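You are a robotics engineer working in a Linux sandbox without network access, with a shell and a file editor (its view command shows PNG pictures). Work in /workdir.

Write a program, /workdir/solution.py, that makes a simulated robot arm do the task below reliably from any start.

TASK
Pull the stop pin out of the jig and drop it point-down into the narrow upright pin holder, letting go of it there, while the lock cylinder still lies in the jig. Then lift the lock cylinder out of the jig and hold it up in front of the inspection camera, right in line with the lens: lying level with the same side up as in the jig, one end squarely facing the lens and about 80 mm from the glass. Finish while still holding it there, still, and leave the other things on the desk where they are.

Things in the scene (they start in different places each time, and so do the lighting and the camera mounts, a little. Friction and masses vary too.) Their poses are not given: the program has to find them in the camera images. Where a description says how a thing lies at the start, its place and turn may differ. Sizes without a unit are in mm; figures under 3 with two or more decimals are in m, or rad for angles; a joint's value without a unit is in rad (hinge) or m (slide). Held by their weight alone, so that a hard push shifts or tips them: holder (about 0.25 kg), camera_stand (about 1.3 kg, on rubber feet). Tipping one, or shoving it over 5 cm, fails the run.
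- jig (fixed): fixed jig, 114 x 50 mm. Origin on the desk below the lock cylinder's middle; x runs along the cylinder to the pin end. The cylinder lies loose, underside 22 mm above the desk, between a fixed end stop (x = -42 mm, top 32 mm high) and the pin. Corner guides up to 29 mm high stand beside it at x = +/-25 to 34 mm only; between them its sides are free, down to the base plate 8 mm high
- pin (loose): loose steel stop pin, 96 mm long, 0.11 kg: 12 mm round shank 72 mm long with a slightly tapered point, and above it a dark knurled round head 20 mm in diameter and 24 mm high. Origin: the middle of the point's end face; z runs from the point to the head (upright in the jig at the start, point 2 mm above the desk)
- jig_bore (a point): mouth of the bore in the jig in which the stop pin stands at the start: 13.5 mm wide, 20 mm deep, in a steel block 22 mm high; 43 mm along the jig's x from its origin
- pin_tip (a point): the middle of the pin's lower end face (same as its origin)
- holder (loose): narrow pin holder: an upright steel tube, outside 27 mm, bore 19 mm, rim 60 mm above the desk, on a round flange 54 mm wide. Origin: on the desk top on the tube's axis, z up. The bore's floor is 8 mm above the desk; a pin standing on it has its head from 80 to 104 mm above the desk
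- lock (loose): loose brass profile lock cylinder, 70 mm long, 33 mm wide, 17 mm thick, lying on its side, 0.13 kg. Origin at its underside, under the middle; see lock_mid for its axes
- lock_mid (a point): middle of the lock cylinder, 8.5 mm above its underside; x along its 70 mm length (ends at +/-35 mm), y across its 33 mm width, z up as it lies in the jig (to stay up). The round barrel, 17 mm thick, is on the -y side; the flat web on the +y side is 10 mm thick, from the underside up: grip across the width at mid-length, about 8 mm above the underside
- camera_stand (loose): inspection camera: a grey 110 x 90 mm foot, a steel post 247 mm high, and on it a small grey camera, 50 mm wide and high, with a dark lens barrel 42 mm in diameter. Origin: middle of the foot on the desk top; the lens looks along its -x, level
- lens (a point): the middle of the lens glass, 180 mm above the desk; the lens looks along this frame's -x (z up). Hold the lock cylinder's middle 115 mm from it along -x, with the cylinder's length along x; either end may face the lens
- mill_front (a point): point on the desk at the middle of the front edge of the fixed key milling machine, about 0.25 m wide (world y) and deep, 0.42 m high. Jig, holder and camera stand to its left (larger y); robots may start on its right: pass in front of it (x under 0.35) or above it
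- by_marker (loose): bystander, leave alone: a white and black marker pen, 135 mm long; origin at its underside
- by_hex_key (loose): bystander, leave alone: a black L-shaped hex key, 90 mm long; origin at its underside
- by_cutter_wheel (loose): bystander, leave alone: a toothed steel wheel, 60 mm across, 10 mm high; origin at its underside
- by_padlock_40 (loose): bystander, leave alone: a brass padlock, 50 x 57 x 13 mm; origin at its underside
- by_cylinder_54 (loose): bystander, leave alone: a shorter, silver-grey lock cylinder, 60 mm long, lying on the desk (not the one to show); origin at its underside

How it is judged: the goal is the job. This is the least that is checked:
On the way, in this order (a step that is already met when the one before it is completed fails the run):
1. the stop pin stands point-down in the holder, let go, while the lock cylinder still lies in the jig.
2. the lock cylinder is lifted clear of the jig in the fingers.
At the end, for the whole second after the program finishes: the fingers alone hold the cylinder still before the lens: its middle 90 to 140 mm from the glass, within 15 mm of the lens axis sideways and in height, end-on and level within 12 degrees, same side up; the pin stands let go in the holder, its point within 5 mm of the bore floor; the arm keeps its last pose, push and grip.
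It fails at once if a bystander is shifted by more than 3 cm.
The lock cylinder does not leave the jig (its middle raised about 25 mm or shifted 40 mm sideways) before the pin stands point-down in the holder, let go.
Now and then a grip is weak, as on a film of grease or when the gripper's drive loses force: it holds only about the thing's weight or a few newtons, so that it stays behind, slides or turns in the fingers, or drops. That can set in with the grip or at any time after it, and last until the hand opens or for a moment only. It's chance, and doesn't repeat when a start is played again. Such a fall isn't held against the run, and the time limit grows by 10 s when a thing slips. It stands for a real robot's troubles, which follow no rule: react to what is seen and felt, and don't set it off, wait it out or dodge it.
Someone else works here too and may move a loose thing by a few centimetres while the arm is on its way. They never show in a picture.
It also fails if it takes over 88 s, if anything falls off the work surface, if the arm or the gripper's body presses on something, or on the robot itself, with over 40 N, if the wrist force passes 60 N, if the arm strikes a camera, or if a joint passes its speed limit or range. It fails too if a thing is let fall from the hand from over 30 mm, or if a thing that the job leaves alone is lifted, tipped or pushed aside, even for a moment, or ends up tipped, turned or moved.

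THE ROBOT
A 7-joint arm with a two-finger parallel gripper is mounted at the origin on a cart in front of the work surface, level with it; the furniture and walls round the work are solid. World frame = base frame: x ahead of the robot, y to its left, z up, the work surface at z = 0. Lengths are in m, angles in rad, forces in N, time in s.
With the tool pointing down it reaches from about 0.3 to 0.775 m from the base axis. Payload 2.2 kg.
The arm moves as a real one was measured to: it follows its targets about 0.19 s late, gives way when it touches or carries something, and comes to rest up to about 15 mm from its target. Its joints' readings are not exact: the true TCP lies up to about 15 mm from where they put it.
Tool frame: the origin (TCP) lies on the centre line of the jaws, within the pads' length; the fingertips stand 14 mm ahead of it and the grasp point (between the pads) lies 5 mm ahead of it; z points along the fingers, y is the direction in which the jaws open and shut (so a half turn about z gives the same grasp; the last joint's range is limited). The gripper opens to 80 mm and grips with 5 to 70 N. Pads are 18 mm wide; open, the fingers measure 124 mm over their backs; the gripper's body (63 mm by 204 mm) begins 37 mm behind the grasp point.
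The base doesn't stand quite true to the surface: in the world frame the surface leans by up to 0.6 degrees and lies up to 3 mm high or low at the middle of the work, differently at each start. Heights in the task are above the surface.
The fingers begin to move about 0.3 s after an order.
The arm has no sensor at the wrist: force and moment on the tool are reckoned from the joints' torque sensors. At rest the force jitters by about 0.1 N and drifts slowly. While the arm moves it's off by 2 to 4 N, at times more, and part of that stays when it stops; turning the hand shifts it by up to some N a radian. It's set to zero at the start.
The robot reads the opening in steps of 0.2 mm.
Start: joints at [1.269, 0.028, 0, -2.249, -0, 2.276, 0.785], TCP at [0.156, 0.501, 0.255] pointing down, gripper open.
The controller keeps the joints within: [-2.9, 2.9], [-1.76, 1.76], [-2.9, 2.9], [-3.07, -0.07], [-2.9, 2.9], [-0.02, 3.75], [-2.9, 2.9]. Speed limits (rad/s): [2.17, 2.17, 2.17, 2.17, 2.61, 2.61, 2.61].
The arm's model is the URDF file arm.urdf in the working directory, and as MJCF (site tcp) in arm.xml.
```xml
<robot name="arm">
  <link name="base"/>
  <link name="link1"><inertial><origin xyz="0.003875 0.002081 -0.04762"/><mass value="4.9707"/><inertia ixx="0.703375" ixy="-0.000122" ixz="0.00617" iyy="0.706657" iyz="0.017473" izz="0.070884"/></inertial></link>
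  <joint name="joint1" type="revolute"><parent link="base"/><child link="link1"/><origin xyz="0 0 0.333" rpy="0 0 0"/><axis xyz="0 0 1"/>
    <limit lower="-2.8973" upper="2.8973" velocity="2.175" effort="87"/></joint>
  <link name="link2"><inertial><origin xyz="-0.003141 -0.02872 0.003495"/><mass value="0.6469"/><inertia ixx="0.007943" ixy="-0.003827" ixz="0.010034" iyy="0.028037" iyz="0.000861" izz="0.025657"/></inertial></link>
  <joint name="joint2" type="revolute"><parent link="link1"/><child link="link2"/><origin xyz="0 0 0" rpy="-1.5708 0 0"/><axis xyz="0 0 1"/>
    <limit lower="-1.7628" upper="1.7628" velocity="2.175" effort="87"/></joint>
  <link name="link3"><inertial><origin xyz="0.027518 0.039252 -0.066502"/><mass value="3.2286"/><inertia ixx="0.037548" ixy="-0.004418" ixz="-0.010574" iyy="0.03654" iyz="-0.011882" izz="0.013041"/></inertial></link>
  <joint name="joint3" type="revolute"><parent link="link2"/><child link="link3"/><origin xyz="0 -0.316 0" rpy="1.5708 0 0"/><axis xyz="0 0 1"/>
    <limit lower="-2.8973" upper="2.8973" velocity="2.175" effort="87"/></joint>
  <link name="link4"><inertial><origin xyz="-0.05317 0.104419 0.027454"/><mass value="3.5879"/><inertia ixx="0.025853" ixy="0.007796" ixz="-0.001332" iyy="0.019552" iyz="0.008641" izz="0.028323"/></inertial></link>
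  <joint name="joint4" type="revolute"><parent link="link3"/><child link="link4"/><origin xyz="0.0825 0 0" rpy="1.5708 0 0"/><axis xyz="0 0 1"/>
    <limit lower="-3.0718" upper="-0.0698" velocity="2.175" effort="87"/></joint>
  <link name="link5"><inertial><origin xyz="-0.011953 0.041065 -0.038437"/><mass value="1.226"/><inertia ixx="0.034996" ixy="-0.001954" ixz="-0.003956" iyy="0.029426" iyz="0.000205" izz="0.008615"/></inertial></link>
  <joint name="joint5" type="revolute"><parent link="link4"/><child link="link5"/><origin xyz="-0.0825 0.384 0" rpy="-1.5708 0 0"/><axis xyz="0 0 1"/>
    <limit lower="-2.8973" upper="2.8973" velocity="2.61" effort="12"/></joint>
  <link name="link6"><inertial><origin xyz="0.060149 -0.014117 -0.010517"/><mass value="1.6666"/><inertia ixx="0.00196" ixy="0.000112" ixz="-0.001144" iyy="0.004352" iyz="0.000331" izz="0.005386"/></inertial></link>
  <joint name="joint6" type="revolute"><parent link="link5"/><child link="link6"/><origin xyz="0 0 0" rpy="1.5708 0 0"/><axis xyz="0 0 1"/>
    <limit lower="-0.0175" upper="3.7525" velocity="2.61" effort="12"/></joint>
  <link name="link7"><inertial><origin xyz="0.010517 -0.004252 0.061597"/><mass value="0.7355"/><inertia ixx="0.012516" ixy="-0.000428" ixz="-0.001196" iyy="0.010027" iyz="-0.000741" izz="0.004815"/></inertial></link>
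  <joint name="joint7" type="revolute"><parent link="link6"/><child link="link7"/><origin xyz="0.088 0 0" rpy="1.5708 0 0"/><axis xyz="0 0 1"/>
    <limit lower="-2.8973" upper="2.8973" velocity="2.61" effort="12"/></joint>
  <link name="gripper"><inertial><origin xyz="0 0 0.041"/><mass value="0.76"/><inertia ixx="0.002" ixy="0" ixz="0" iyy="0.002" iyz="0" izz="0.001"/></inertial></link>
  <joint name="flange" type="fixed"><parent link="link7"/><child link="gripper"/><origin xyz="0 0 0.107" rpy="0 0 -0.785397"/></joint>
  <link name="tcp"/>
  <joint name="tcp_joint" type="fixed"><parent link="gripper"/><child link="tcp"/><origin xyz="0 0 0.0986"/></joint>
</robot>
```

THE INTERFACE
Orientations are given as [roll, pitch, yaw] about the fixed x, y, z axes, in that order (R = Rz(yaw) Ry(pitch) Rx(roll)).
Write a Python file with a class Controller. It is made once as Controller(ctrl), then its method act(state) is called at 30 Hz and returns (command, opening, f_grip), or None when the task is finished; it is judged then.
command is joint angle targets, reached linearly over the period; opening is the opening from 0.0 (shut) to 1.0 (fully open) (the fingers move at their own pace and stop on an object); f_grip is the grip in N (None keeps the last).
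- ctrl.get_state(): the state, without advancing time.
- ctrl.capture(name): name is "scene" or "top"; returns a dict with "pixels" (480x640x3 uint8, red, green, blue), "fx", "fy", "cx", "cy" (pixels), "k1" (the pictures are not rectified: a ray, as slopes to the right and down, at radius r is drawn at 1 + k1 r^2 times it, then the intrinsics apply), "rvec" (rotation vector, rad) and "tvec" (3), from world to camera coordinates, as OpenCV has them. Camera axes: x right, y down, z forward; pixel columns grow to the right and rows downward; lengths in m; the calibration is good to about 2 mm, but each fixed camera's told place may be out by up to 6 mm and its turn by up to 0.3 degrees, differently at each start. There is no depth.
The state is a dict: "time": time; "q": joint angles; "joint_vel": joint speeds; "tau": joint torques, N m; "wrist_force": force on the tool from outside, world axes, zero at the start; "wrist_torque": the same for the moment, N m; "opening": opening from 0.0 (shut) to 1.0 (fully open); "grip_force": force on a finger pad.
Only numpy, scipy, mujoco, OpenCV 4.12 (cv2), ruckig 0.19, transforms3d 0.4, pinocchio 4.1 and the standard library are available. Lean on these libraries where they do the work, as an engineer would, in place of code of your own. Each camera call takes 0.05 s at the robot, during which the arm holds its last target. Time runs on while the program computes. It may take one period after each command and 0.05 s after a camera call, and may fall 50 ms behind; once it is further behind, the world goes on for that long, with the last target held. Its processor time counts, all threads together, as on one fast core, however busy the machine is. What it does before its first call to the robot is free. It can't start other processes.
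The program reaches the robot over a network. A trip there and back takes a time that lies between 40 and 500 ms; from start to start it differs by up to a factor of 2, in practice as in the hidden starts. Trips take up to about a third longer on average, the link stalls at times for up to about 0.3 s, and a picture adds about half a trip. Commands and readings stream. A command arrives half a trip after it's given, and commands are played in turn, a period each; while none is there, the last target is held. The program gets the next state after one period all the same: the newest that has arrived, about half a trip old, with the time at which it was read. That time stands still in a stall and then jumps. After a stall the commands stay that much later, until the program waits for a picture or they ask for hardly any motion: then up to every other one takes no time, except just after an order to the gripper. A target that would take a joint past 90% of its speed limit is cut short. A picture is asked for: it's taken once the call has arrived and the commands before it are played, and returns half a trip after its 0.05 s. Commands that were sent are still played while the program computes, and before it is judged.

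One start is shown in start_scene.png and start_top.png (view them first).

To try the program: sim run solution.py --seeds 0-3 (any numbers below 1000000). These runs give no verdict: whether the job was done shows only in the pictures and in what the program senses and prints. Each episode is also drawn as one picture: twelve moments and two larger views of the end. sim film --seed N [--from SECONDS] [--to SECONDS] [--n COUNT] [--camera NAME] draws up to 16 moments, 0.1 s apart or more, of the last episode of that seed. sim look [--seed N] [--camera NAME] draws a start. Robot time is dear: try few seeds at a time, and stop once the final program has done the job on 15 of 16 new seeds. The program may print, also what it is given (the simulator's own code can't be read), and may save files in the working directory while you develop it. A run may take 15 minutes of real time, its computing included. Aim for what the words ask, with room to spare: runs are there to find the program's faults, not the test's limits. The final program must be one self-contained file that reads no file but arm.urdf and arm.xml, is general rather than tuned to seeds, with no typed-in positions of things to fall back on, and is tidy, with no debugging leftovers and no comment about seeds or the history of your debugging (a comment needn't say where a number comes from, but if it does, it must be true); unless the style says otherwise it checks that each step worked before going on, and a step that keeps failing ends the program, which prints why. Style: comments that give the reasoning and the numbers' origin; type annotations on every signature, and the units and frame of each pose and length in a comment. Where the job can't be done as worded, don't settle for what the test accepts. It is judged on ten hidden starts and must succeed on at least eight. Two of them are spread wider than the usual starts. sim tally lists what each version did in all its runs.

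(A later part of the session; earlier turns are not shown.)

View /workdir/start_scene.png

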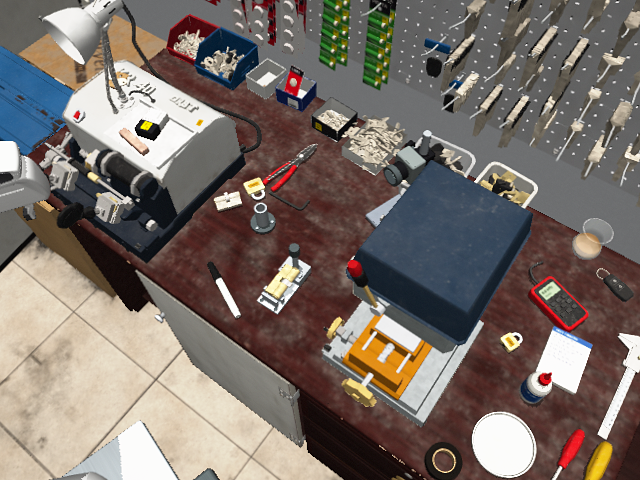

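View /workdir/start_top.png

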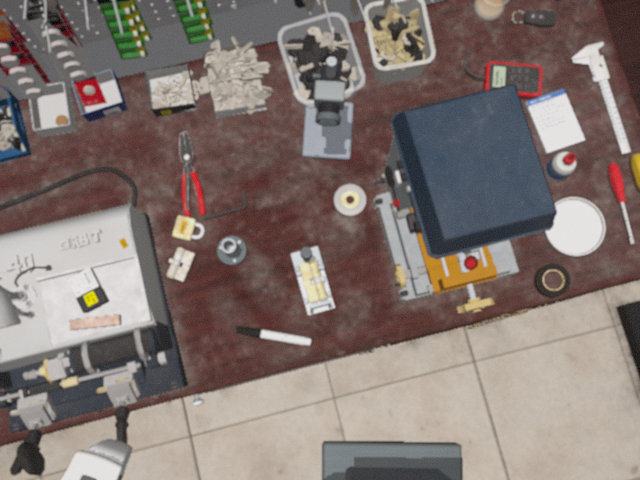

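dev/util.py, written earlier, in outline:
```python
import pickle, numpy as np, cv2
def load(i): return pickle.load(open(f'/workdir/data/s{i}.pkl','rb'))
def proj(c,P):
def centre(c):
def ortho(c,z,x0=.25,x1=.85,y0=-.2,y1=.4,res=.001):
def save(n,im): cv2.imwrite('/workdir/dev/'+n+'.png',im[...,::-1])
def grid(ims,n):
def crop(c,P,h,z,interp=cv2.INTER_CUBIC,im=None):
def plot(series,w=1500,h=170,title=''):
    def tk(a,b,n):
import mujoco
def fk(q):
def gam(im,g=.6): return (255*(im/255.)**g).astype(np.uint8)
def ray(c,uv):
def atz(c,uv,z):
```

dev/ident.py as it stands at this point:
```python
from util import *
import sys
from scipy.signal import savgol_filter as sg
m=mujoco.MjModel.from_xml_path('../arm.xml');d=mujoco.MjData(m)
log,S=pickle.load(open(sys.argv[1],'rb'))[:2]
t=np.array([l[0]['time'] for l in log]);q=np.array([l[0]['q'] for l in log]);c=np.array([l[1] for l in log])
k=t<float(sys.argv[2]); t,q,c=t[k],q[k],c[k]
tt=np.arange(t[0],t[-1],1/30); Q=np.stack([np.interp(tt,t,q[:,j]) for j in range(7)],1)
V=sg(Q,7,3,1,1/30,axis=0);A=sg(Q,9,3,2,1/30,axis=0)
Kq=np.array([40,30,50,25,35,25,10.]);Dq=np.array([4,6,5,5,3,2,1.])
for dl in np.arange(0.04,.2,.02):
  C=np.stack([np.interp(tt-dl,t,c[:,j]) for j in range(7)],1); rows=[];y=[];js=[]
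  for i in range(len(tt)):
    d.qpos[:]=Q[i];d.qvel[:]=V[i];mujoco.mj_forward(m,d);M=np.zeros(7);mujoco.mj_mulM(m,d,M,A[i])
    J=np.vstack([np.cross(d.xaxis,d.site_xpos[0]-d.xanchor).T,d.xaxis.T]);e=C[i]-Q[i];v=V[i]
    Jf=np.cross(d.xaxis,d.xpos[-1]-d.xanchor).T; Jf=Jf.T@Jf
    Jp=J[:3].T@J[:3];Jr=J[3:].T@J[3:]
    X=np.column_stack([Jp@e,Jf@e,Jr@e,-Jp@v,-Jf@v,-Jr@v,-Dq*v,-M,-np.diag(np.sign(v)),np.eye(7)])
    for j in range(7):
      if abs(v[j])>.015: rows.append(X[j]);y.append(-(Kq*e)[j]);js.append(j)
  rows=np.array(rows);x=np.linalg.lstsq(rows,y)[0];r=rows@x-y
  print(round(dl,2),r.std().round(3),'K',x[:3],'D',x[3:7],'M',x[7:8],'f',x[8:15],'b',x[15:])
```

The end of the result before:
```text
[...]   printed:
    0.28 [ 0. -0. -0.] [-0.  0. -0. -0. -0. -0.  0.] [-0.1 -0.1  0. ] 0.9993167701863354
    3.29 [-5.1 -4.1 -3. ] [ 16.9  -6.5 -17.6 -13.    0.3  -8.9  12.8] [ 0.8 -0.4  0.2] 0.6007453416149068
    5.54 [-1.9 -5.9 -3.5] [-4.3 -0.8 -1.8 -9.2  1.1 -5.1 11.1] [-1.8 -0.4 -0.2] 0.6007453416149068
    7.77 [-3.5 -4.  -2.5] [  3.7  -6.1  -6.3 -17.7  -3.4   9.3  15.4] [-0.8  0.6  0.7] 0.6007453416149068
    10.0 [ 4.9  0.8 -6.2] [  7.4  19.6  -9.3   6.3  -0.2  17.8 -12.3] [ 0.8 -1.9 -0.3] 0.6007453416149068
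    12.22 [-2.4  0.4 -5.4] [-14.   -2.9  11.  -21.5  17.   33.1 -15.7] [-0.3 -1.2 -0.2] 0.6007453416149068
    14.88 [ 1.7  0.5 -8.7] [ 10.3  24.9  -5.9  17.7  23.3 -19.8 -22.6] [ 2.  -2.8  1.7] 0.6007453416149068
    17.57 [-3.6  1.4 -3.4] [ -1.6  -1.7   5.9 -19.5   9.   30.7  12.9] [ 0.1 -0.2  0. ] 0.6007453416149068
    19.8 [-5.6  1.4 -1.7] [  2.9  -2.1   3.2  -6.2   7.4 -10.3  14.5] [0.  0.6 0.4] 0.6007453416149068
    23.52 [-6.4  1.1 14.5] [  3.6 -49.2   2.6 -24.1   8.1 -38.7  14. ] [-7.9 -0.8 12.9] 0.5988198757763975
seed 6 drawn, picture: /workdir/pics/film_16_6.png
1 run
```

```bash
cd /workdir/dev; cat > ident.py <<'E'
from util import *
import glob
from scipy.optimize import least_squares
m=mujoco.MjModel.from_xml_path('../arm.xml');d=mujoco.MjData(m)
segs=[];dt=1/120
for fi,f in enumerate(sorted(glob.glob('../data/cal_*'))+['../data/probe_2222156.pkl']):
    log,S=pickle.load(open(f,'rb'))
    t=np.array([l[0]['time'] for l in log]);q=np.array([l[0]['q'] for l in log]);c=np.array([l[1] for l in log]);F=np.array([l[0]['wrist_force'] for l in log])
    ts=[s['state']['time'] for s in S]+[99]
    for k,(a,b) in enumerate(zip(ts,ts[1:])):
        i=np.where((t>=a)&(t<b))[0]
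        if len(i)<30 or (fi<3 and k==8): continue
        i=np.r_[i[0]-1,i[:-1]]; tc=a+np.arange(len(i))/30; tm=t[i].copy(); tm[0]=a-.05
        bad=np.where(np.diff(tm)[3:]>.07)[0]
        n=len(i) if not len(bad) else max(bad[0]-5,0)
        starts=[0] if not(fi<3 and k==9) else [38,86,120]
        for s0 in starts:
          if n-s0<45: continue
          T=tc[s0]+np.arange(240)*dt; Q=np.stack([np.interp(T,tm,q[i,j]) for j in range(7)],1); w=(T<tc[n-1])*1.
          Ms=[];Js=[]
          for x in Q:
            d.qpos[:]=x;mujoco.mj_forward(m,d);M=np.zeros((7,7))
            for j in range(7): mujoco.mj_mulM(m,d,M[j],np.eye(7)[j])
            Ms.append(M); Js.append(np.vstack([np.cross(d.xaxis,d.site_xpos[0]-d.xanchor).T,d.xaxis.T,np.cross(d.xaxis,d.site_xmat[0].reshape(3,3)[:,2]).T]))
          segs.append((fi,T,tc,c[i],Q,np.array(Ms),np.array(Js),w))
print(len(segs))
Q=np.array([s[4] for s in segs]);M=np.array([s[5] for s in segs]);J=np.array([s[6] for s in segs]);W=np.array([s[7] for s in segs])
x0=np.r_[np.log([40,30,50,25,35,25,10, 4,6,5,5,3,2,1, 400,15,37,2, .6,1,.6,1,.7,.8,.3]),np.zeros(7),[.1]*4,0]
def sim(x):
    p=np.exp(x[:25]);b=x[25:32];Jp=J[:,:,:3]+x[36]*J[:,:,6:];Jr=J[:,:,3:6]
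    A=Jp.swapaxes(2,3)@Jp;B=Jr.swapaxes(2,3)@Jr
    K=np.diag(p[:7])+p[14]*A+p[15]*B;D=np.diag(p[7:14])+p[16]*A+p[17]*B;f=p[18:25]
    C=np.array([np.stack([np.interp(s[1]-x[32+s[0]],s[2],s[3][:,j]) for j in range(7)],1) for s in segs])
    q=Q[:,0].copy();v=np.zeros_like(q);out=[];H=M/dt+D+K*dt*.5
    for i in range(240):
        out.append(q.copy())
        r=np.einsum('sij,sj->si',M[:,i],v)/dt+np.einsum('sij,sj->si',K[:,i],C[:,i]-q)+b;h=H[:,i]
        for it in range(4):
            v=np.linalg.solve(h+np.eye(7)*(f/np.sqrt(v*v+1e-8))[:,None,:],r[...,None])[...,0]
        q+=v*dt
    e=(np.array(out).swapaxes(0,1)-Q)*W[...,None]
    return e, np.einsum('stij,stj->sti',J[:,:,:3],e)
def res(x):
    e,c=sim(x); return np.r_[e[:,::6].ravel()*500,c[:,::6].ravel()*2000,(x-x0)[:25]*3]
r=least_squares(res,x0,diff_step=None,max_nfev=25,loss='soft_l1');x=r.x;p=np.exp(x[:25]);e,c=sim(x)
print('Kq',p[:7],'Dq',p[7:14],'KxDx',p[14:18],'f',p[18:],'b',x[25:32],x[32:]*1e3,e.std((0,1))*1e3,c.std((0,1))*1e3)
np.save('servo.npy',x)
E
time OMP_NUM_THREADS=1 python ident.py
```

```text
30
Kq [37.3  23.15 52.59 21.67 23.71 23.92  7.21] Dq [5.15 5.98 6.4  4.69 2.45 2.33 0.92] KxDx [399.53  12.09  38.96   1.68] f [0.78 0.95 0.9  0.62 0.61 0.69 0.25] b [-0.34  1.49 -0.26 -0.83 -0.08 -0.04  0.04] [ 172.9   148.99  144.09  152.83 -101.88] [2.67 1.17 0.44 1.17 0.49 1.95 2.52] [1.21 0.95 0.5 ]

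real	0m24.959s
user	0m24.796s
sys	0m0.112s
```

```bash
cd /workdir/dev; cat > p1_head.py <<'E'
"""Move the stop pin from the jig to its holder, then show the lock cylinder to the lens.

Neither the cameras' poses nor the joint readings are good enough for a 12 mm pin in a
19 mm bore. So the program matches simple solid models of the things and of its own hand
to the edges in the pictures, and one Kalman filter estimates the things' poses together
with the errors of the cameras, the joint readings and the base.

Conventions: lengths are in m, angles in rad, forces in N and times in s; only the
arguments of box() and rod() are in mm. A pose is a 4x4 matrix. Frames:
  desk   the world frame, trued up so that the desk top is z = 0. Poses and points are in
         this frame unless a comment names another.
  hand   the tool frame's axes, with its origin at the grasp point.
  thing  each thing's own frame as the task gives it (for the lock: lock_mid).
"""
from __future__ import annotations

import itertools
from collections import deque
from typing import Any, Callable, Generator, Iterable, Sequence

import cv2
import mujoco
import numpy as np
from numpy.linalg import inv, norm
from scipy.spatial.transform import Rotation

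Array = np.ndarray
Steps = Generator[None, None, Any]  # a piece of behaviour; yields once per control period

MM = 1e-3
PERIOD = 1 / 30
UP = np.array([0.0, 0.0, 1.0])


class Failure(Exception):
    """A step could not be made to work; the message says why."""


# ---------------------------------------------------------------------------- geometry

def frame(position: Sequence[float] = (0, 0, 0), turn: Sequence[float] = (0, 0, 0)) -> Array:
    """The pose with this position (m) and rotation vector (rad)."""
    pose = np.eye(4)
    pose[:3, :3] = cv2.Rodrigues(np.array(turn, float))[0]
    pose[:3, 3] = position
    return pose


def apply(pose: Array, points: Array) -> Array:
    """Points (m) given in the pose's own frame, expressed in its parent frame."""
    return points @ pose[:3, :3].T + pose[:3, 3]


def raised(pose: Array, height: float) -> Array:
    """The pose moved straight up by height (m)."""
    return frame(height * UP) @ pose


def at_height(pose: Array, height: float) -> Array:
    """The pose moved straight up or down to height (m) above the desk."""
    return raised(pose, height - pose[2, 3])


def heading(direction: Array) -> float:
    """A direction's angle (rad) about the desk's z axis."""
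    return float(np.arctan2(direction[1], direction[0]))


def difference(goal: Array, start: Array) -> Array:
    """Shift (m) and rotation vector (rad) from one pose to another, in their parent frame."""
    turn = Rotation.from_matrix(goal[:3, :3] @ start[:3, :3].T).as_rotvec()
    return np.r_[goal[:3, 3] - start[:3, 3], turn]


def between(start: Array, goal: Array, share: float) -> Array:
    """The pose that lies this share of the straight way from start to goal."""
    step = share * difference(goal, start)
    pose = frame(turn=step[3:]) @ start
    pose[:3, 3] = start[:3, 3] + step[:3]
    return pose


class Solid:
    """A box, or a cylinder about its own z. Only a drawn one's edges are sought in pictures."""

    SPACING = 3 * MM  # between edge samples: about 1.5 pixels

    def __init__(self, pose: Array, half: Array, is_round: bool, drawn: bool) -> None:
        self.pose = pose  # of its centre, in the frame of the model it belongs to
        self.half = half  # half sizes, m, along its own axes
        self.is_round = is_round
        self.drawn = drawn

    def edges(self, eye: Array) -> tuple[Array, Array]:
        """Points on all its edges and on its silhouette from the eye, and their tangents."""
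        points, tangents = [], []
        if self.is_round:
            radius, _, length = self.half
            angle = np.linspace(0, 2 * np.pi, max(12, int(2 * np.pi * radius / self.SPACING)), False)
            spokes = np.c_[np.cos(angle), np.sin(angle), 0 * angle]
            for end in (-length, length):
                points.append(radius * spokes + end * UP)
                tangents.append(np.cross(UP, spokes))
            side = np.cross(UP, apply(inv(self.pose), eye)) + 1e-9
            lines = [(sign * radius * side / norm(side), 2) for sign in (-1, 1)]
        else:
            lines = [(np.roll((0, a, b), axis) * self.half, axis)
                     for axis in range(3) for a in (-1, 1) for b in (-1, 1)]
        for middle, axis in lines:
            count = int(2 * self.half[axis] / self.SPACING)
            along = (np.arange(count) - (count - 1) / 2) * self.SPACING
            tangents.append(np.tile(np.eye(3)[axis], (count, 1)))
            points.append(middle + along[:, None] * tangents[-1])
        return apply(self.pose, np.vstack(points)), np.vstack(tangents) @ self.pose[:3, :3].T

    def hides(self, points: Array, eye: Array) -> Array:
        """For each point, whether the line from it to the eye runs through the solid."""
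        to_local = inv(self.pose)
        start = apply(to_local, points)
        ray = apply(to_local, eye) - start + 1e-12
        half = self.half - 0.1 * MM  # shrunk, so that it doesn't hide its own near edges
        enter, leave = np.sort([(-half - start) / ray, (half - start) / ray], axis=0)
        if self.is_round:
            speed = (ray[:, :2] ** 2).sum(1)
            nearest = -(start * ray)[:, :2].sum(1) / speed
            chord = nearest ** 2 - ((start[:, :2] ** 2).sum(1) - half[0] ** 2) / speed
            chord = np.sqrt(np.maximum(chord, 0))
            enter[:, 0], leave[:, 0] = nearest - chord, nearest + chord
        return leave.min(1) > np.maximum(enter.max(1), 0)

    def distance(self, points: Array) -> Array:
        """Each point's distance (m) from the surface, negative inside."""
        local = apply(inv(self.pose), points)
        if self.is_round:
            beyond = np.c_[np.hypot(local[:, 0], local[:, 1]), abs(local[:, 2])] - self.half[1:]
        else:
            beyond = abs(local) - self.half
        return norm(np.maximum(beyond, 0), axis=1) + np.minimum(beyond.max(1), 0)


Model = list[Solid]


def box(x: Sequence[float], y: Sequence[float], z: Sequence[float], drawn: bool = True) -> Solid:
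    """A box between these limits (mm, in its model's frame)."""
    limits = np.sort([x, y, z]) * MM
    return Solid(frame(limits.mean(1)), np.diff(limits)[:, 0] / 2, False, drawn)


def rod(start: Sequence[float], end: Sequence[float], diameter: float, drawn: bool = True) -> Solid:
    """A cylinder between two points (all in mm, in its model's frame)."""
    axis = np.subtract(end, start) * MM
    pose = frame(np.add(start, end) * MM / 2, Rotation.align_vectors(axis, UP)[0].as_rotvec())
    return Solid(pose, np.array([diameter * MM, diameter * MM, norm(axis)]) / 2, True, drawn)


def placed(model: Model, pose: Array) -> Model:
    """The model's solids, moved from its own frame to this pose."""
    return [Solid(pose @ s.pose, s.half, s.is_round, s.drawn) for s in model]


def outline(model: Model, eye: Array, blockers: Iterable[Solid] = ()) -> tuple[Array, Array]:
    """The edge points and tangents of a placed model that can be seen from the eye."""
    points, tangents = map(np.vstack, zip(*(s.edges(eye) for s in model if s.drawn)))
    for solid in itertools.chain(model, blockers):
        seen = ~solid.hides(points, eye)
        points, tangents = points[seen], tangents[seen]
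    return points, tangents


E
cat > p2_models.py <<'E'
# ------------------------------------------------------------------------------ models
# In mm, each in its thing's frame. Sizes are the task's; those it doesn't give were
# measured in the two cameras' pictures.

MODELS: dict[str, Model] = {
    "jig": [box((-57, 57), (-25, 25), (0, 8)),  # base plate
            box((20, 57), (-25, 25), (0, 22)),  # bore block
            box((-42, -36), (-20, 20), (8, 32))],  # end stop
    "pin": [rod((0, 0, 0), (0, 0, 72), 12), rod((0, 0, 72), (0, 0, 96), 20)],
    "lock": [rod((-35, -8, 0), (35, -8, 0), 17),  # barrel
             box((-35, 35), (-8, 16.5), (-8.5, 1.5))],  # web
    "holder": [rod((0, 0, 0), (0, 0, 6), 54),  # flange
               rod((0, 0, 5), (0, 0, 60), 27),  # tube
               rod((0, 0, 59), (0, 0, 60), 19)],  # mouth of the bore
    "stand": [box((-55, 55), (-45, 45), (2, 12)),  # foot
              rod((34, 0, 12), (34, 0, 247), 16),  # post
              box((-14, 18), (-25, 25), (155, 205)),  # camera
              rod((-44, 0, 180), (-33, 0, 180), 42),  # lens ring
              rod((-34, 0, 180), (-14, 0, 180), 38),  # lens barrel
              box((18, 48), (-16, 16), (165, 197), drawn=False),  # clamp
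              rod((34, 16, 182), (34, 40, 182), 18, drawn=False)],  # clamp screw
    # The mill's frame: on the desk below the middle of its lid, x towards its back.
    "mill": [box((-95, 95), (-79, 79), (360, 362)),  # flat of the lid
             box((-108, 108), (-92, 92), (0, 320), drawn=False)],
}
LENS = frame((-44 * MM, 0, 180 * MM))  # in the stand's frame

# The dark cap on the wrist, in link6's frame: both cameras see it when the hand points down.
CAP = [rod((88, 68.4, 0), (88.1, 68.9, 0), 64)]
# The rest is in the hand frame.
HAND_BODY = [box((-20, 20), (-102, 102), (-100, -37), drawn=False),
             box((-31.5, 31.5), (-50, 50), (-125, -75), drawn=False),
             rod((0, 0, -100), (0, 0, -255), 90, drawn=False)]


def hand_model(width: float) -> Model:
    """Body and fingers in the hand frame, with the jaws this wide (m)."""
    model = list(HAND_BODY)
    for side in (-1, 1):
        face = width / 2 / MM
        model += [box((-8.7, 8.7), (side * face, side * (face + 7.5)), (-9, 9)),  # black pad
                  box((-8.7, 8.7), (side * (face + 7.5), side * (face + 13)), (-9, 9)),  # its back
                  box((-10, 10), (side * (face + 3), side * (face + 22)), (-37, -8), drawn=False),
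                  rod((side * 17, -85, -40), (side * 17, 85, -40), 9)]  # body's lower edge
    return model


E
cat > p3_vision.py <<'E'
# -------------------------------------------------------------------------- kinematics

class Kinematics:
    """The arm's nominal model. All its poses are in the world (base) frame."""

    GRASP = frame((0, 0, 5 * MM))  # the hand frame in the tool frame

    def __init__(self) -> None:
        self.model = mujoco.MjModel.from_xml_path("arm.xml")
        self.data = mujoco.MjData(self.model)
        self.limits = self.model.jnt_range.T + [[0.08], [-0.08]]  # rad; room for the servo's lead

    def hand(self, q: Array) -> Array:
        self.data.qpos[:] = q
        mujoco.mj_kinematics(self.model, self.data)
        return self._pose(self.data.site("tcp")) @ self.GRASP

    def link(self, q: Array, name: str) -> Array:
        self.hand(q)
        return self._pose(self.data.body(name))

    def jacobian(self, q: Array, point: Array) -> Array:
        """The 6x7 Jacobian of a point (m) that moves with the hand."""
        self.hand(q)
        mujoco.mj_comPos(self.model, self.data)
        jacobian = np.zeros((6, 7))
        mujoco.mj_jac(self.model, self.data, jacobian[:3], jacobian[3:], np.array(point),
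                      self.model.body("gripper").id)
        return jacobian

    def solve(self, goal: Array, q: Array, rounds: int) -> Array:
        """Joint angles near q for this hand pose, by damped Newton steps.

        Joint 3 keeps its angle. It is nearly in line with joint 1, so it would add
        its own friction to every sideways move and little else.
        """
        for _ in range(rounds):
            pose = self.hand(q)
            error = difference(goal, pose)
            if norm(error) < 1e-6:
                break
            jacobian = self.jacobian(q, pose[:3, 3])
            jacobian[:, 2] = 0
            step = jacobian.T @ np.linalg.solve(jacobian @ jacobian.T + 1e-4 * np.eye(6), error)
            q = np.clip(q + step / max(1, abs(step).max() / 0.4), *self.limits)
        return q

    @staticmethod
    def _pose(item: Any) -> Array:
        pose = np.eye(4)
        pose[:3, :3], pose[:3, 3] = item.xmat.reshape(3, 3), item.xpos
        return pose


# ------------------------------------------------------------------------------ vision

class View:
    """One picture, its edge maps, and the robot's readings when it was taken."""

    FAINT = 4.0  # grey levels a pixel: about the slope that the desk's grain and noise give

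    def __init__(self, camera: str, shot: dict[str, Any], state: dict[str, Any]) -> None:
        self.camera = camera
        self.q = np.array(state["q"])
        self.width = state["opening"] * 80 * MM  # between the jaws, m
        self.focal = np.array([shot["fx"], shot["fy"]])
        self.centre = np.array([shot["cx"], shot["cy"]])
        self.k1 = shot["k1"]
        self.told_pose = inv(frame(shot["tvec"], shot["rvec"]))  # of the camera, world frame
        self.image = shot["pixels"].astype(np.float32)
        smooth = cv2.GaussianBlur(self.image, (0, 0), 0.6)
        self.slopes = [cv2.Scharr(smooth, -1, *order, scale=1 / 32) for order in ((1, 0), (0, 1))]
        # Edge direction as (cos 2a, sin 2a), fading to zero where the slope is faint. It
        # ignores the sign and size of the contrast, which change with light and shadow.
        across, down = self.slopes
        mean = np.full((1, 3), 1 / 3)
        xx, yy, xy = (cv2.transform(p, mean) for p in (across * across, down * down, across * down))
        self.directions = np.dstack([xx - yy, 2 * xy]) / (xx + yy + self.FAINT ** 2)[..., None]

    def project(self, points: Array) -> Array:
        """Pixel coordinates of points (m) in the camera's frame."""
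        slopes = points[:, :2] / points[:, 2:]
        return slopes * (1 + self.k1 * (slopes ** 2).sum(1, keepdims=True)) * self.focal + self.centre

    @staticmethod
    def sample(layer: Array, pixels: Array, mode: int = cv2.INTER_LINEAR) -> Array:
        """A layer's values at a two-dimensional array of pixel coordinates."""
        return cv2.remap(layer, pixels.astype(np.float32), None, mode)

    def agreement(self, pixels: Array, normals: Array) -> Array:
        """For each trial placing (a row of pixels): 1 if all the edges are there, 0 for clutter."""
        wanted = np.c_[normals[:, 0] ** 2 - normals[:, 1] ** 2, 2 * normals[:, 0] * normals[:, 1]]
        found = self.sample(self.directions, pixels).reshape(len(pixels), -1)
        return found @ wanted.ravel().astype(np.float32) / len(normals)

    def snap(self, pixels: Array, normals: Array) -> tuple[Array, Array]:
        """Each pixel moved along its normal to the crest of a nearby edge, and whether it has one."""
        offsets = np.arange(-1.75, 1.8, 0.125)
        probes = pixels[:, None] + offsets[:, None] * normals[:, None]
        across, down = (self.sample(layer, probes, cv2.INTER_CUBIC) for layer in self.slopes)
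        slope = across * normals[:, :1, None] + down * normals[:, 1:, None]
        slope = np.sqrt((slope ** 2).mean(2))
        crests = slope[:, 1:-1] * ((slope[:, 1:-1] >= slope[:, :-2]) & (slope[:, 1:-1] > slope[:, 2:]))
        best = (crests * np.exp(-offsets[1:-1] ** 2 / 4)).argmax(1)
        rows = np.arange(len(pixels))
        return probes[rows, best + 1], crests[rows, best] > self.FAINT


class World:
    """Kalman filter over the joint readings' offsets and a small correction to each pose.

    A correction is a shift (m) and a rotation vector (rad) in the nominal pose's own frame.
    The cameras' poses are in the world frame, the things' in the desk frame, and that
    of a thing being carried in the hand frame.
    """

    MIDDLE = np.array([0.55, 0.22, 0.0])  # of the work area; the base's lean is taken about it
    MODEL_ERROR = 0.25  # pixels by which a whole outline may be off, however many points it has

    def __init__(self, kinematics: Kinematics, views: Sequence[View]) -> None:
        self.kinematics = kinematics
        names = ["base", "scene", "top", *MODELS]
        self.slots = {name: np.arange(7 + 6 * i, 13 + 6 * i) for i, name in enumerate(names)}
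        self.x = np.zeros(7 + 6 * len(names))
        self.covariance = np.zeros((len(self.x), len(self.x)))
        self.nominal: dict[str, Array] = {}
        self.pivot: dict[str, Array] = {}
        self.carried: str | None = None
        # Standard deviations: about half the bounds that the task states.
        self.covariance[:7, :7] = 0.006 ** 2 * np.eye(7)
        self.put("base", np.eye(4), (0, 0, 2 * MM, 0.005, 0.005, 0), self.MIDDLE)
        for view in views:
            self.put(view.camera, view.told_pose, [3.5 * MM] * 3 + [0.003] * 3)

    def put(self, name: str, pose: Array, spread: Sequence[float],
            pivot: Sequence[float] = (0, 0, 0)) -> None:
        """Start a pose's estimate afresh; it turns about the pivot (m, its own frame)."""
        slot = self.slots[name]
        self.nominal[name], self.pivot[name] = pose @ frame(pivot), inv(frame(pivot))
        self.x[slot] = self.covariance[slot] = self.covariance[:, slot] = 0
        self.covariance[slot, slot] = np.square(spread)

    def pose(self, name: str, x: Array | None = None) -> Array:
        correction = (self.x if x is None else x)[self.slots[name]]
        return self.nominal[name] @ frame(correction[:3], correction[3:]) @ self.pivot[name]

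    def camera(self, name: str, x: Array | None = None) -> Array:
        """A camera's pose in the desk frame."""
        return self.pose("base", x) @ self.pose(name, x)

    def hand(self, q: Array, x: Array | None = None) -> Array:
        """The hand's true pose when the joints read q."""
        return self.pose("base", x) @ self.kinematics.hand(q + (self.x if x is None else x)[:7])

    def link(self, q: Array, name: str, x: Array | None = None) -> Array:
        """A link's true pose when the joints read q."""
        return self.pose("base", x) @ self.kinematics.link(q + (self.x if x is None else x)[:7], name)

    def readings(self, hand: Array, q: Array, rounds: int = 3) -> Array:
        """The joint readings near q at which the hand truly has this pose."""
        goal = inv(self.pose("base")) @ hand
        return self.kinematics.solve(goal, q + self.x[:7], rounds) - self.x[:7]

    def arm_solids(self, view: View) -> Model:
        """The hand and a generous sleeve round the arm: what they may hide in this view."""
        elbow, wrist = self.link(view.q, "link4"), self.link(view.q, "link6")
        forearm = rod(elbow[:3, 3] / MM, wrist[:3, 3] / MM, 150)
        return [forearm, *placed([rod((0, 0, -125), (0, 0, 55), 100)], wrist),
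                *placed(hand_model(view.width), self.hand(view.q))]

    def solids(self, *but: str) -> Model:
        """The solids of all known things on the desk but the named ones."""
        names = [n for n in MODELS if n in self.nominal and n not in (*but, self.carried)]
        return [s for name in names for s in placed(MODELS[name], self.pose(name))]

    def edges(self, view: View, model: Model, blockers: Model) -> tuple[Array, Array, Array]:
        """A placed model's visible edge points (m), their pixels and their normals in the picture."""
        camera = self.camera(view.camera)
        points, tangents = outline(model, camera[:3, 3], blockers)
        pixels = view.project(apply(inv(camera), points))
        along = view.project(apply(inv(camera), points + MM * tangents)) - pixels
        length = norm(along, axis=1)
        inside = ((pixels > 3) & (pixels < np.subtract(view.image.shape[1::-1], 4))).all(1)
        keep = inside & (length > 0.15)  # pixels a mm; edges seen end-on say nothing
        return points[keep], pixels[keep], along[keep, ::-1] * (1, -1) / length[keep, None]

    def observe(self, view: View, model: Model, place: Callable[[Array], Array],
                blockers: Model, least: float) -> float:
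        """Seek a model wherever the filter's doubt allows, and learn from where it is.

        place gives the model's pose for a filter state. Returns the agreement of the best
        match; below least, nothing is learnt and 0 is returned.
        """
        points, pixels, normals = self.edges(view, placed(model, place(self.x)), blockers)
        if len(points) < 15:
            return 0.0
        thin = slice(None, None, len(points) // 200 + 1)
        own, pixels, normals = apply(inv(place(self.x)), points[thin]), pixels[thin], normals[thin]

        def draw(x: Array) -> Array:
            return view.project(apply(inv(self.camera(view.camera, x)) @ place(x), own))

        jacobian = np.zeros((len(own), 2, len(self.x)))
        for i in np.flatnonzero(self.covariance.diagonal()):
            jacobian[..., i] = (draw(self.x + 1e-5 * (np.arange(len(self.x)) == i)) - pixels) / 1e-5
        score, matched = self._search(view, pixels, normals, jacobian)
        if score < least:
            return 0.0
        gain = np.zeros_like(self.covariance)
        step = np.zeros_like(self.x)
        for _ in range(3):
            found, valid = view.snap(matched, normals)
            stray = ((found - matched) * normals).sum(1)  # far edges are likely others'
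            weight = valid / (1 + (stray / 0.7) ** 2) / (self.MODEL_ERROR ** 2 * len(own) / 2)
            rows = np.einsum("ij,ijk->ik", normals, jacobian)
            information = rows.T @ (weight[:, None] * rows)
            gain = np.linalg.solve(np.eye(len(step)) + self.covariance @ information, self.covariance)
            step = gain @ rows.T @ (weight * ((found - pixels) * normals).sum(1))
            matched = pixels + jacobian @ step
        self.x, self.covariance = self.x + step, (gain + gain.T) / 2
        return score

    def _search(self, view: View, pixels: Array, normals: Array, jacobian: Array) -> tuple[float, Array]:
        """Best match on a grid over the three most doubtful motions of an outline in the picture."""
        values, vectors = np.linalg.eigh(self.covariance)
        doubt = jacobian.reshape(pixels.size, -1) @ (vectors * np.sqrt(np.maximum(values, 0)))
        modes = (doubt @ np.linalg.eigh(doubt.T @ doubt)[1][:, -3:]).T  # pixels per deviation
        spread = norm(modes, axis=1) / np.sqrt(len(pixels)) + 1e-6  # r.m.s. over the outline
        reach = 3.5 * spread + np.minimum(1.5, 8 * spread)
        pitch = max(0.7, (np.prod(2 * reach + 1) / 8000) ** (1 / 3))  # bounds the computing time
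        axes = [pitch * np.arange(-int(r / pitch), int(r / pitch) + 1) for r in reach]
        grid = np.stack(np.meshgrid(*axes), -1).reshape(-1, 3)
        trials = (grid / spread).astype(np.float32) @ modes.astype(np.float32)
        trials = trials.reshape(len(grid), -1, 2) + pixels.astype(np.float32)
        scores = view.agreement(trials, normals)
        best = (scores - 0.08 * ((grid / reach) ** 2).sum(1)).argmax()  # near ties go to the likelier
        return float(scores[best]), trials[best]

    def see(self, view: View, name: str, least: float = 0.3) -> float:
        """Observe a thing, on the desk or in the hand."""
        def place(x: Array) -> Array:
            return self.hand(view.q, x) @ self.pose(name, x) if name == self.carried else self.pose(name, x)

        return self.observe(view, MODELS[name], place, self.arm_solids(view) + self.solids(name), least)

    def see_cap(self, view: View) -> float:
        return self.observe(view, CAP, lambda x: self.link(view.q, "link6", x), [], 0.55)

    def see_fingers(self, view: View) -> float:
        return self.observe(view, hand_model(view.width), lambda x: self.hand(view.q, x),
                            self.arm_solids(view)[:2] + self.solids(), 0.4)

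    def find(self, view: View, model: Model, rest: Array, level: float, area: Array,
             yaws: Array, blockers: Iterable[Solid] = ()) -> list[tuple[float, Array]]:
        """Likely poses of a model in an area ((x0, y0), (x1, y1)), with their agreement, best first.

        rest is the model's pose at the desk frame's origin with no yaw. Its edges near the
        height level (m) look the same everywhere once the picture is projected on that
        plane, so template matching proposes places; the whole model then scores them.
        """
        cell, border = 2 * MM, 64  # the map's cell, and the template's half size in cells
        corner = area[0] - border * cell
        size = ((area[1] - area[0]) / cell).astype(int) + 2 * border + 1
        plane = corner + cell * np.indices(size).reshape(2, -1).T
        camera = self.camera(view.camera)
        pixels = view.project(apply(inv(camera), np.c_[plane, np.full(len(plane), level)]))
        chart = cv2.GaussianBlur(view.sample(view.directions, pixels.reshape(*size, 2)), (0, 0), 0.8)
        middle = np.r_[area.mean(0), 0]
        scores = []
        for yaw in yaws:
            points, _, normals = self.edges(view, placed(model, frame(middle, yaw * UP) @ rest), [])
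            near = abs(points[:, 2] - level) < 25 * MM
            rays = points[near] - camera[:3, 3]
            on_plane = camera[:3, 3] + rays * (level - camera[2, 3]) / rays[:, 2:]
            cells = np.round((on_plane - middle)[:, :2] / cell).astype(int) + border
            doubled = (normals[near] @ (1, 1j)) ** 2
            template = np.zeros((2 * border + 1, 2 * border + 1, 2), np.float32)
            template[cells[:, 0], cells[:, 1]] = np.c_[doubled.real, doubled.imag] / near.sum()
            scores.append(cv2.matchTemplate(chart, template, cv2.TM_CCORR))
        best, best_yaw = np.max(scores, 0), yaws[np.argmax(scores, 0)]
        peaks = np.argwhere(best == cv2.dilate(best, np.ones((7, 7))))
        nudges = np.indices((7, 7)).reshape(2, -1).T[:, None] * 0.7 - 2.1  # pixels
        found = []
        for i, j in peaks[np.argsort(-best[tuple(peaks.T)])[:8]]:
            pose = frame(np.r_[area[0] + cell * np.array([i, j]), 0], best_yaw[i, j] * UP) @ rest
            _, pixels, normals = self.edges(view, placed(model, pose), list(blockers))
            if len(pixels) >= 30:
                found.append((float(view.agreement(pixels + nudges, normals).max()), pose))
        return sorted(found, key=lambda item: -item[0])


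E
cat > vt.py <<'E'
import sys,time
from util import *
exec(open('p1_head.py').read()+open('p2_models.py').read()+open('p3_vision.py').read())
cv2.setNumThreads(1)
K=Kinematics()
def show(w,v,model,pose,h,z,bl=(),g=.8):
    _,px,_=w.edges(v,placed(model,pose),list(bl))
    if not len(px): return np.zeros((2*h*z,2*h*z,3),np.uint8)
    c=np.round((px.min(0)+px.max(0))/2).astype(int)
    im=cv2.copyMakeBorder(gam(v.image,g),300,300,300,300,cv2.BORDER_CONSTANT)[c[1]-h+300:c[1]+h+300,c[0]-h+300:c[0]+h+300]
    im=cv2.resize(im,None,fx=z,fy=z,interpolation=cv2.INTER_CUBIC)
    for p in px: cv2.circle(im,tuple(np.round((p-c+h+.5)*z-.5).astype(int).tolist()),1,(0,255,0),-1)
    return im
LOCKJ=frame((0,0,.0305));PINJ=frame((.043,0,.002))
FULL=MODELS['jig']+placed(MODELS['lock'],LOCKJ)+placed(MODELS['pin'],PINJ)
def start(d,pr=True):
    V=[View(n,d[n],d['state']) for n in('top','scene')]; w=World(K,V); out=[]
    for n,model,lev,area,yaws in [('mill',MODELS['mill'],.361,[(.5,-.15),(.75,.1)],np.radians(np.arange(-10,40,2.))),('jig',FULL,.015,[(.33,.03),(.72,.48)],np.radians(np.arange(-180,180,5.))),('holder',MODELS['holder'],.006,[(.3,.03),(.75,.52)],np.zeros(1)),('stand',MODELS['stand'],.012,[(.55,.03),(.9,.48)],np.radians(np.arange(-60,61,4.)))]:
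        t=time.process_time(); f=w.find(V[0],model,np.eye(4),lev,np.array(area),yaws); t1=time.process_time()
        w.put(n,f[0][1],(.008,.008,0,0,0,.04*(n!='holder')))
        sc=[w.observe(v,model,lambda x:w.pose(n,x),w.solids(n),.2) for v in (V if n!='mill' else V[:1])]
        p=w.pose(n); out.append('%s %.2f/%.2f %s (%.0f %.0f %.0f) %.2f+%.2fs'%(n,f[0][0],f[1][0],np.round(sc,2),p[0,3]*1e3,p[1,3]*1e3,np.degrees(heading(p[:,0])),t1-t,time.process_time()-t1))
    if pr: print(' | '.join(out))
    return w,V
if __name__=='__main__':
    L=[];M=[]
    for i in range(12):
        w,V=start(load(i))
        if i in (0,2,9):
            L+=[show(w,v,FULL,w.pose('jig'),40,5) for v in V]+[show(w,v,MODELS['holder'],w.pose('holder'),25,8) for v in V]
            M+=[np.vstack([show(w,v,MODELS['stand'],w.pose('stand'),70,4,w.solids('stand')) for v in V])]
    save('a',grid(L,4));save('b',grid(M,3))
E
OMP_NUM_THREADS=1 python vt.py
```

View /workdir/dev/a.png

View /workdir/dev/b.png

```text
Traceback (most recent call last):
  File "/workdir/dev/vt.py", line 5, in <module>
    K=Kinematics()
  File "<string>", line 226, in __init__
ValueError: ParseXML: Error opening file 'arm.xml'
```

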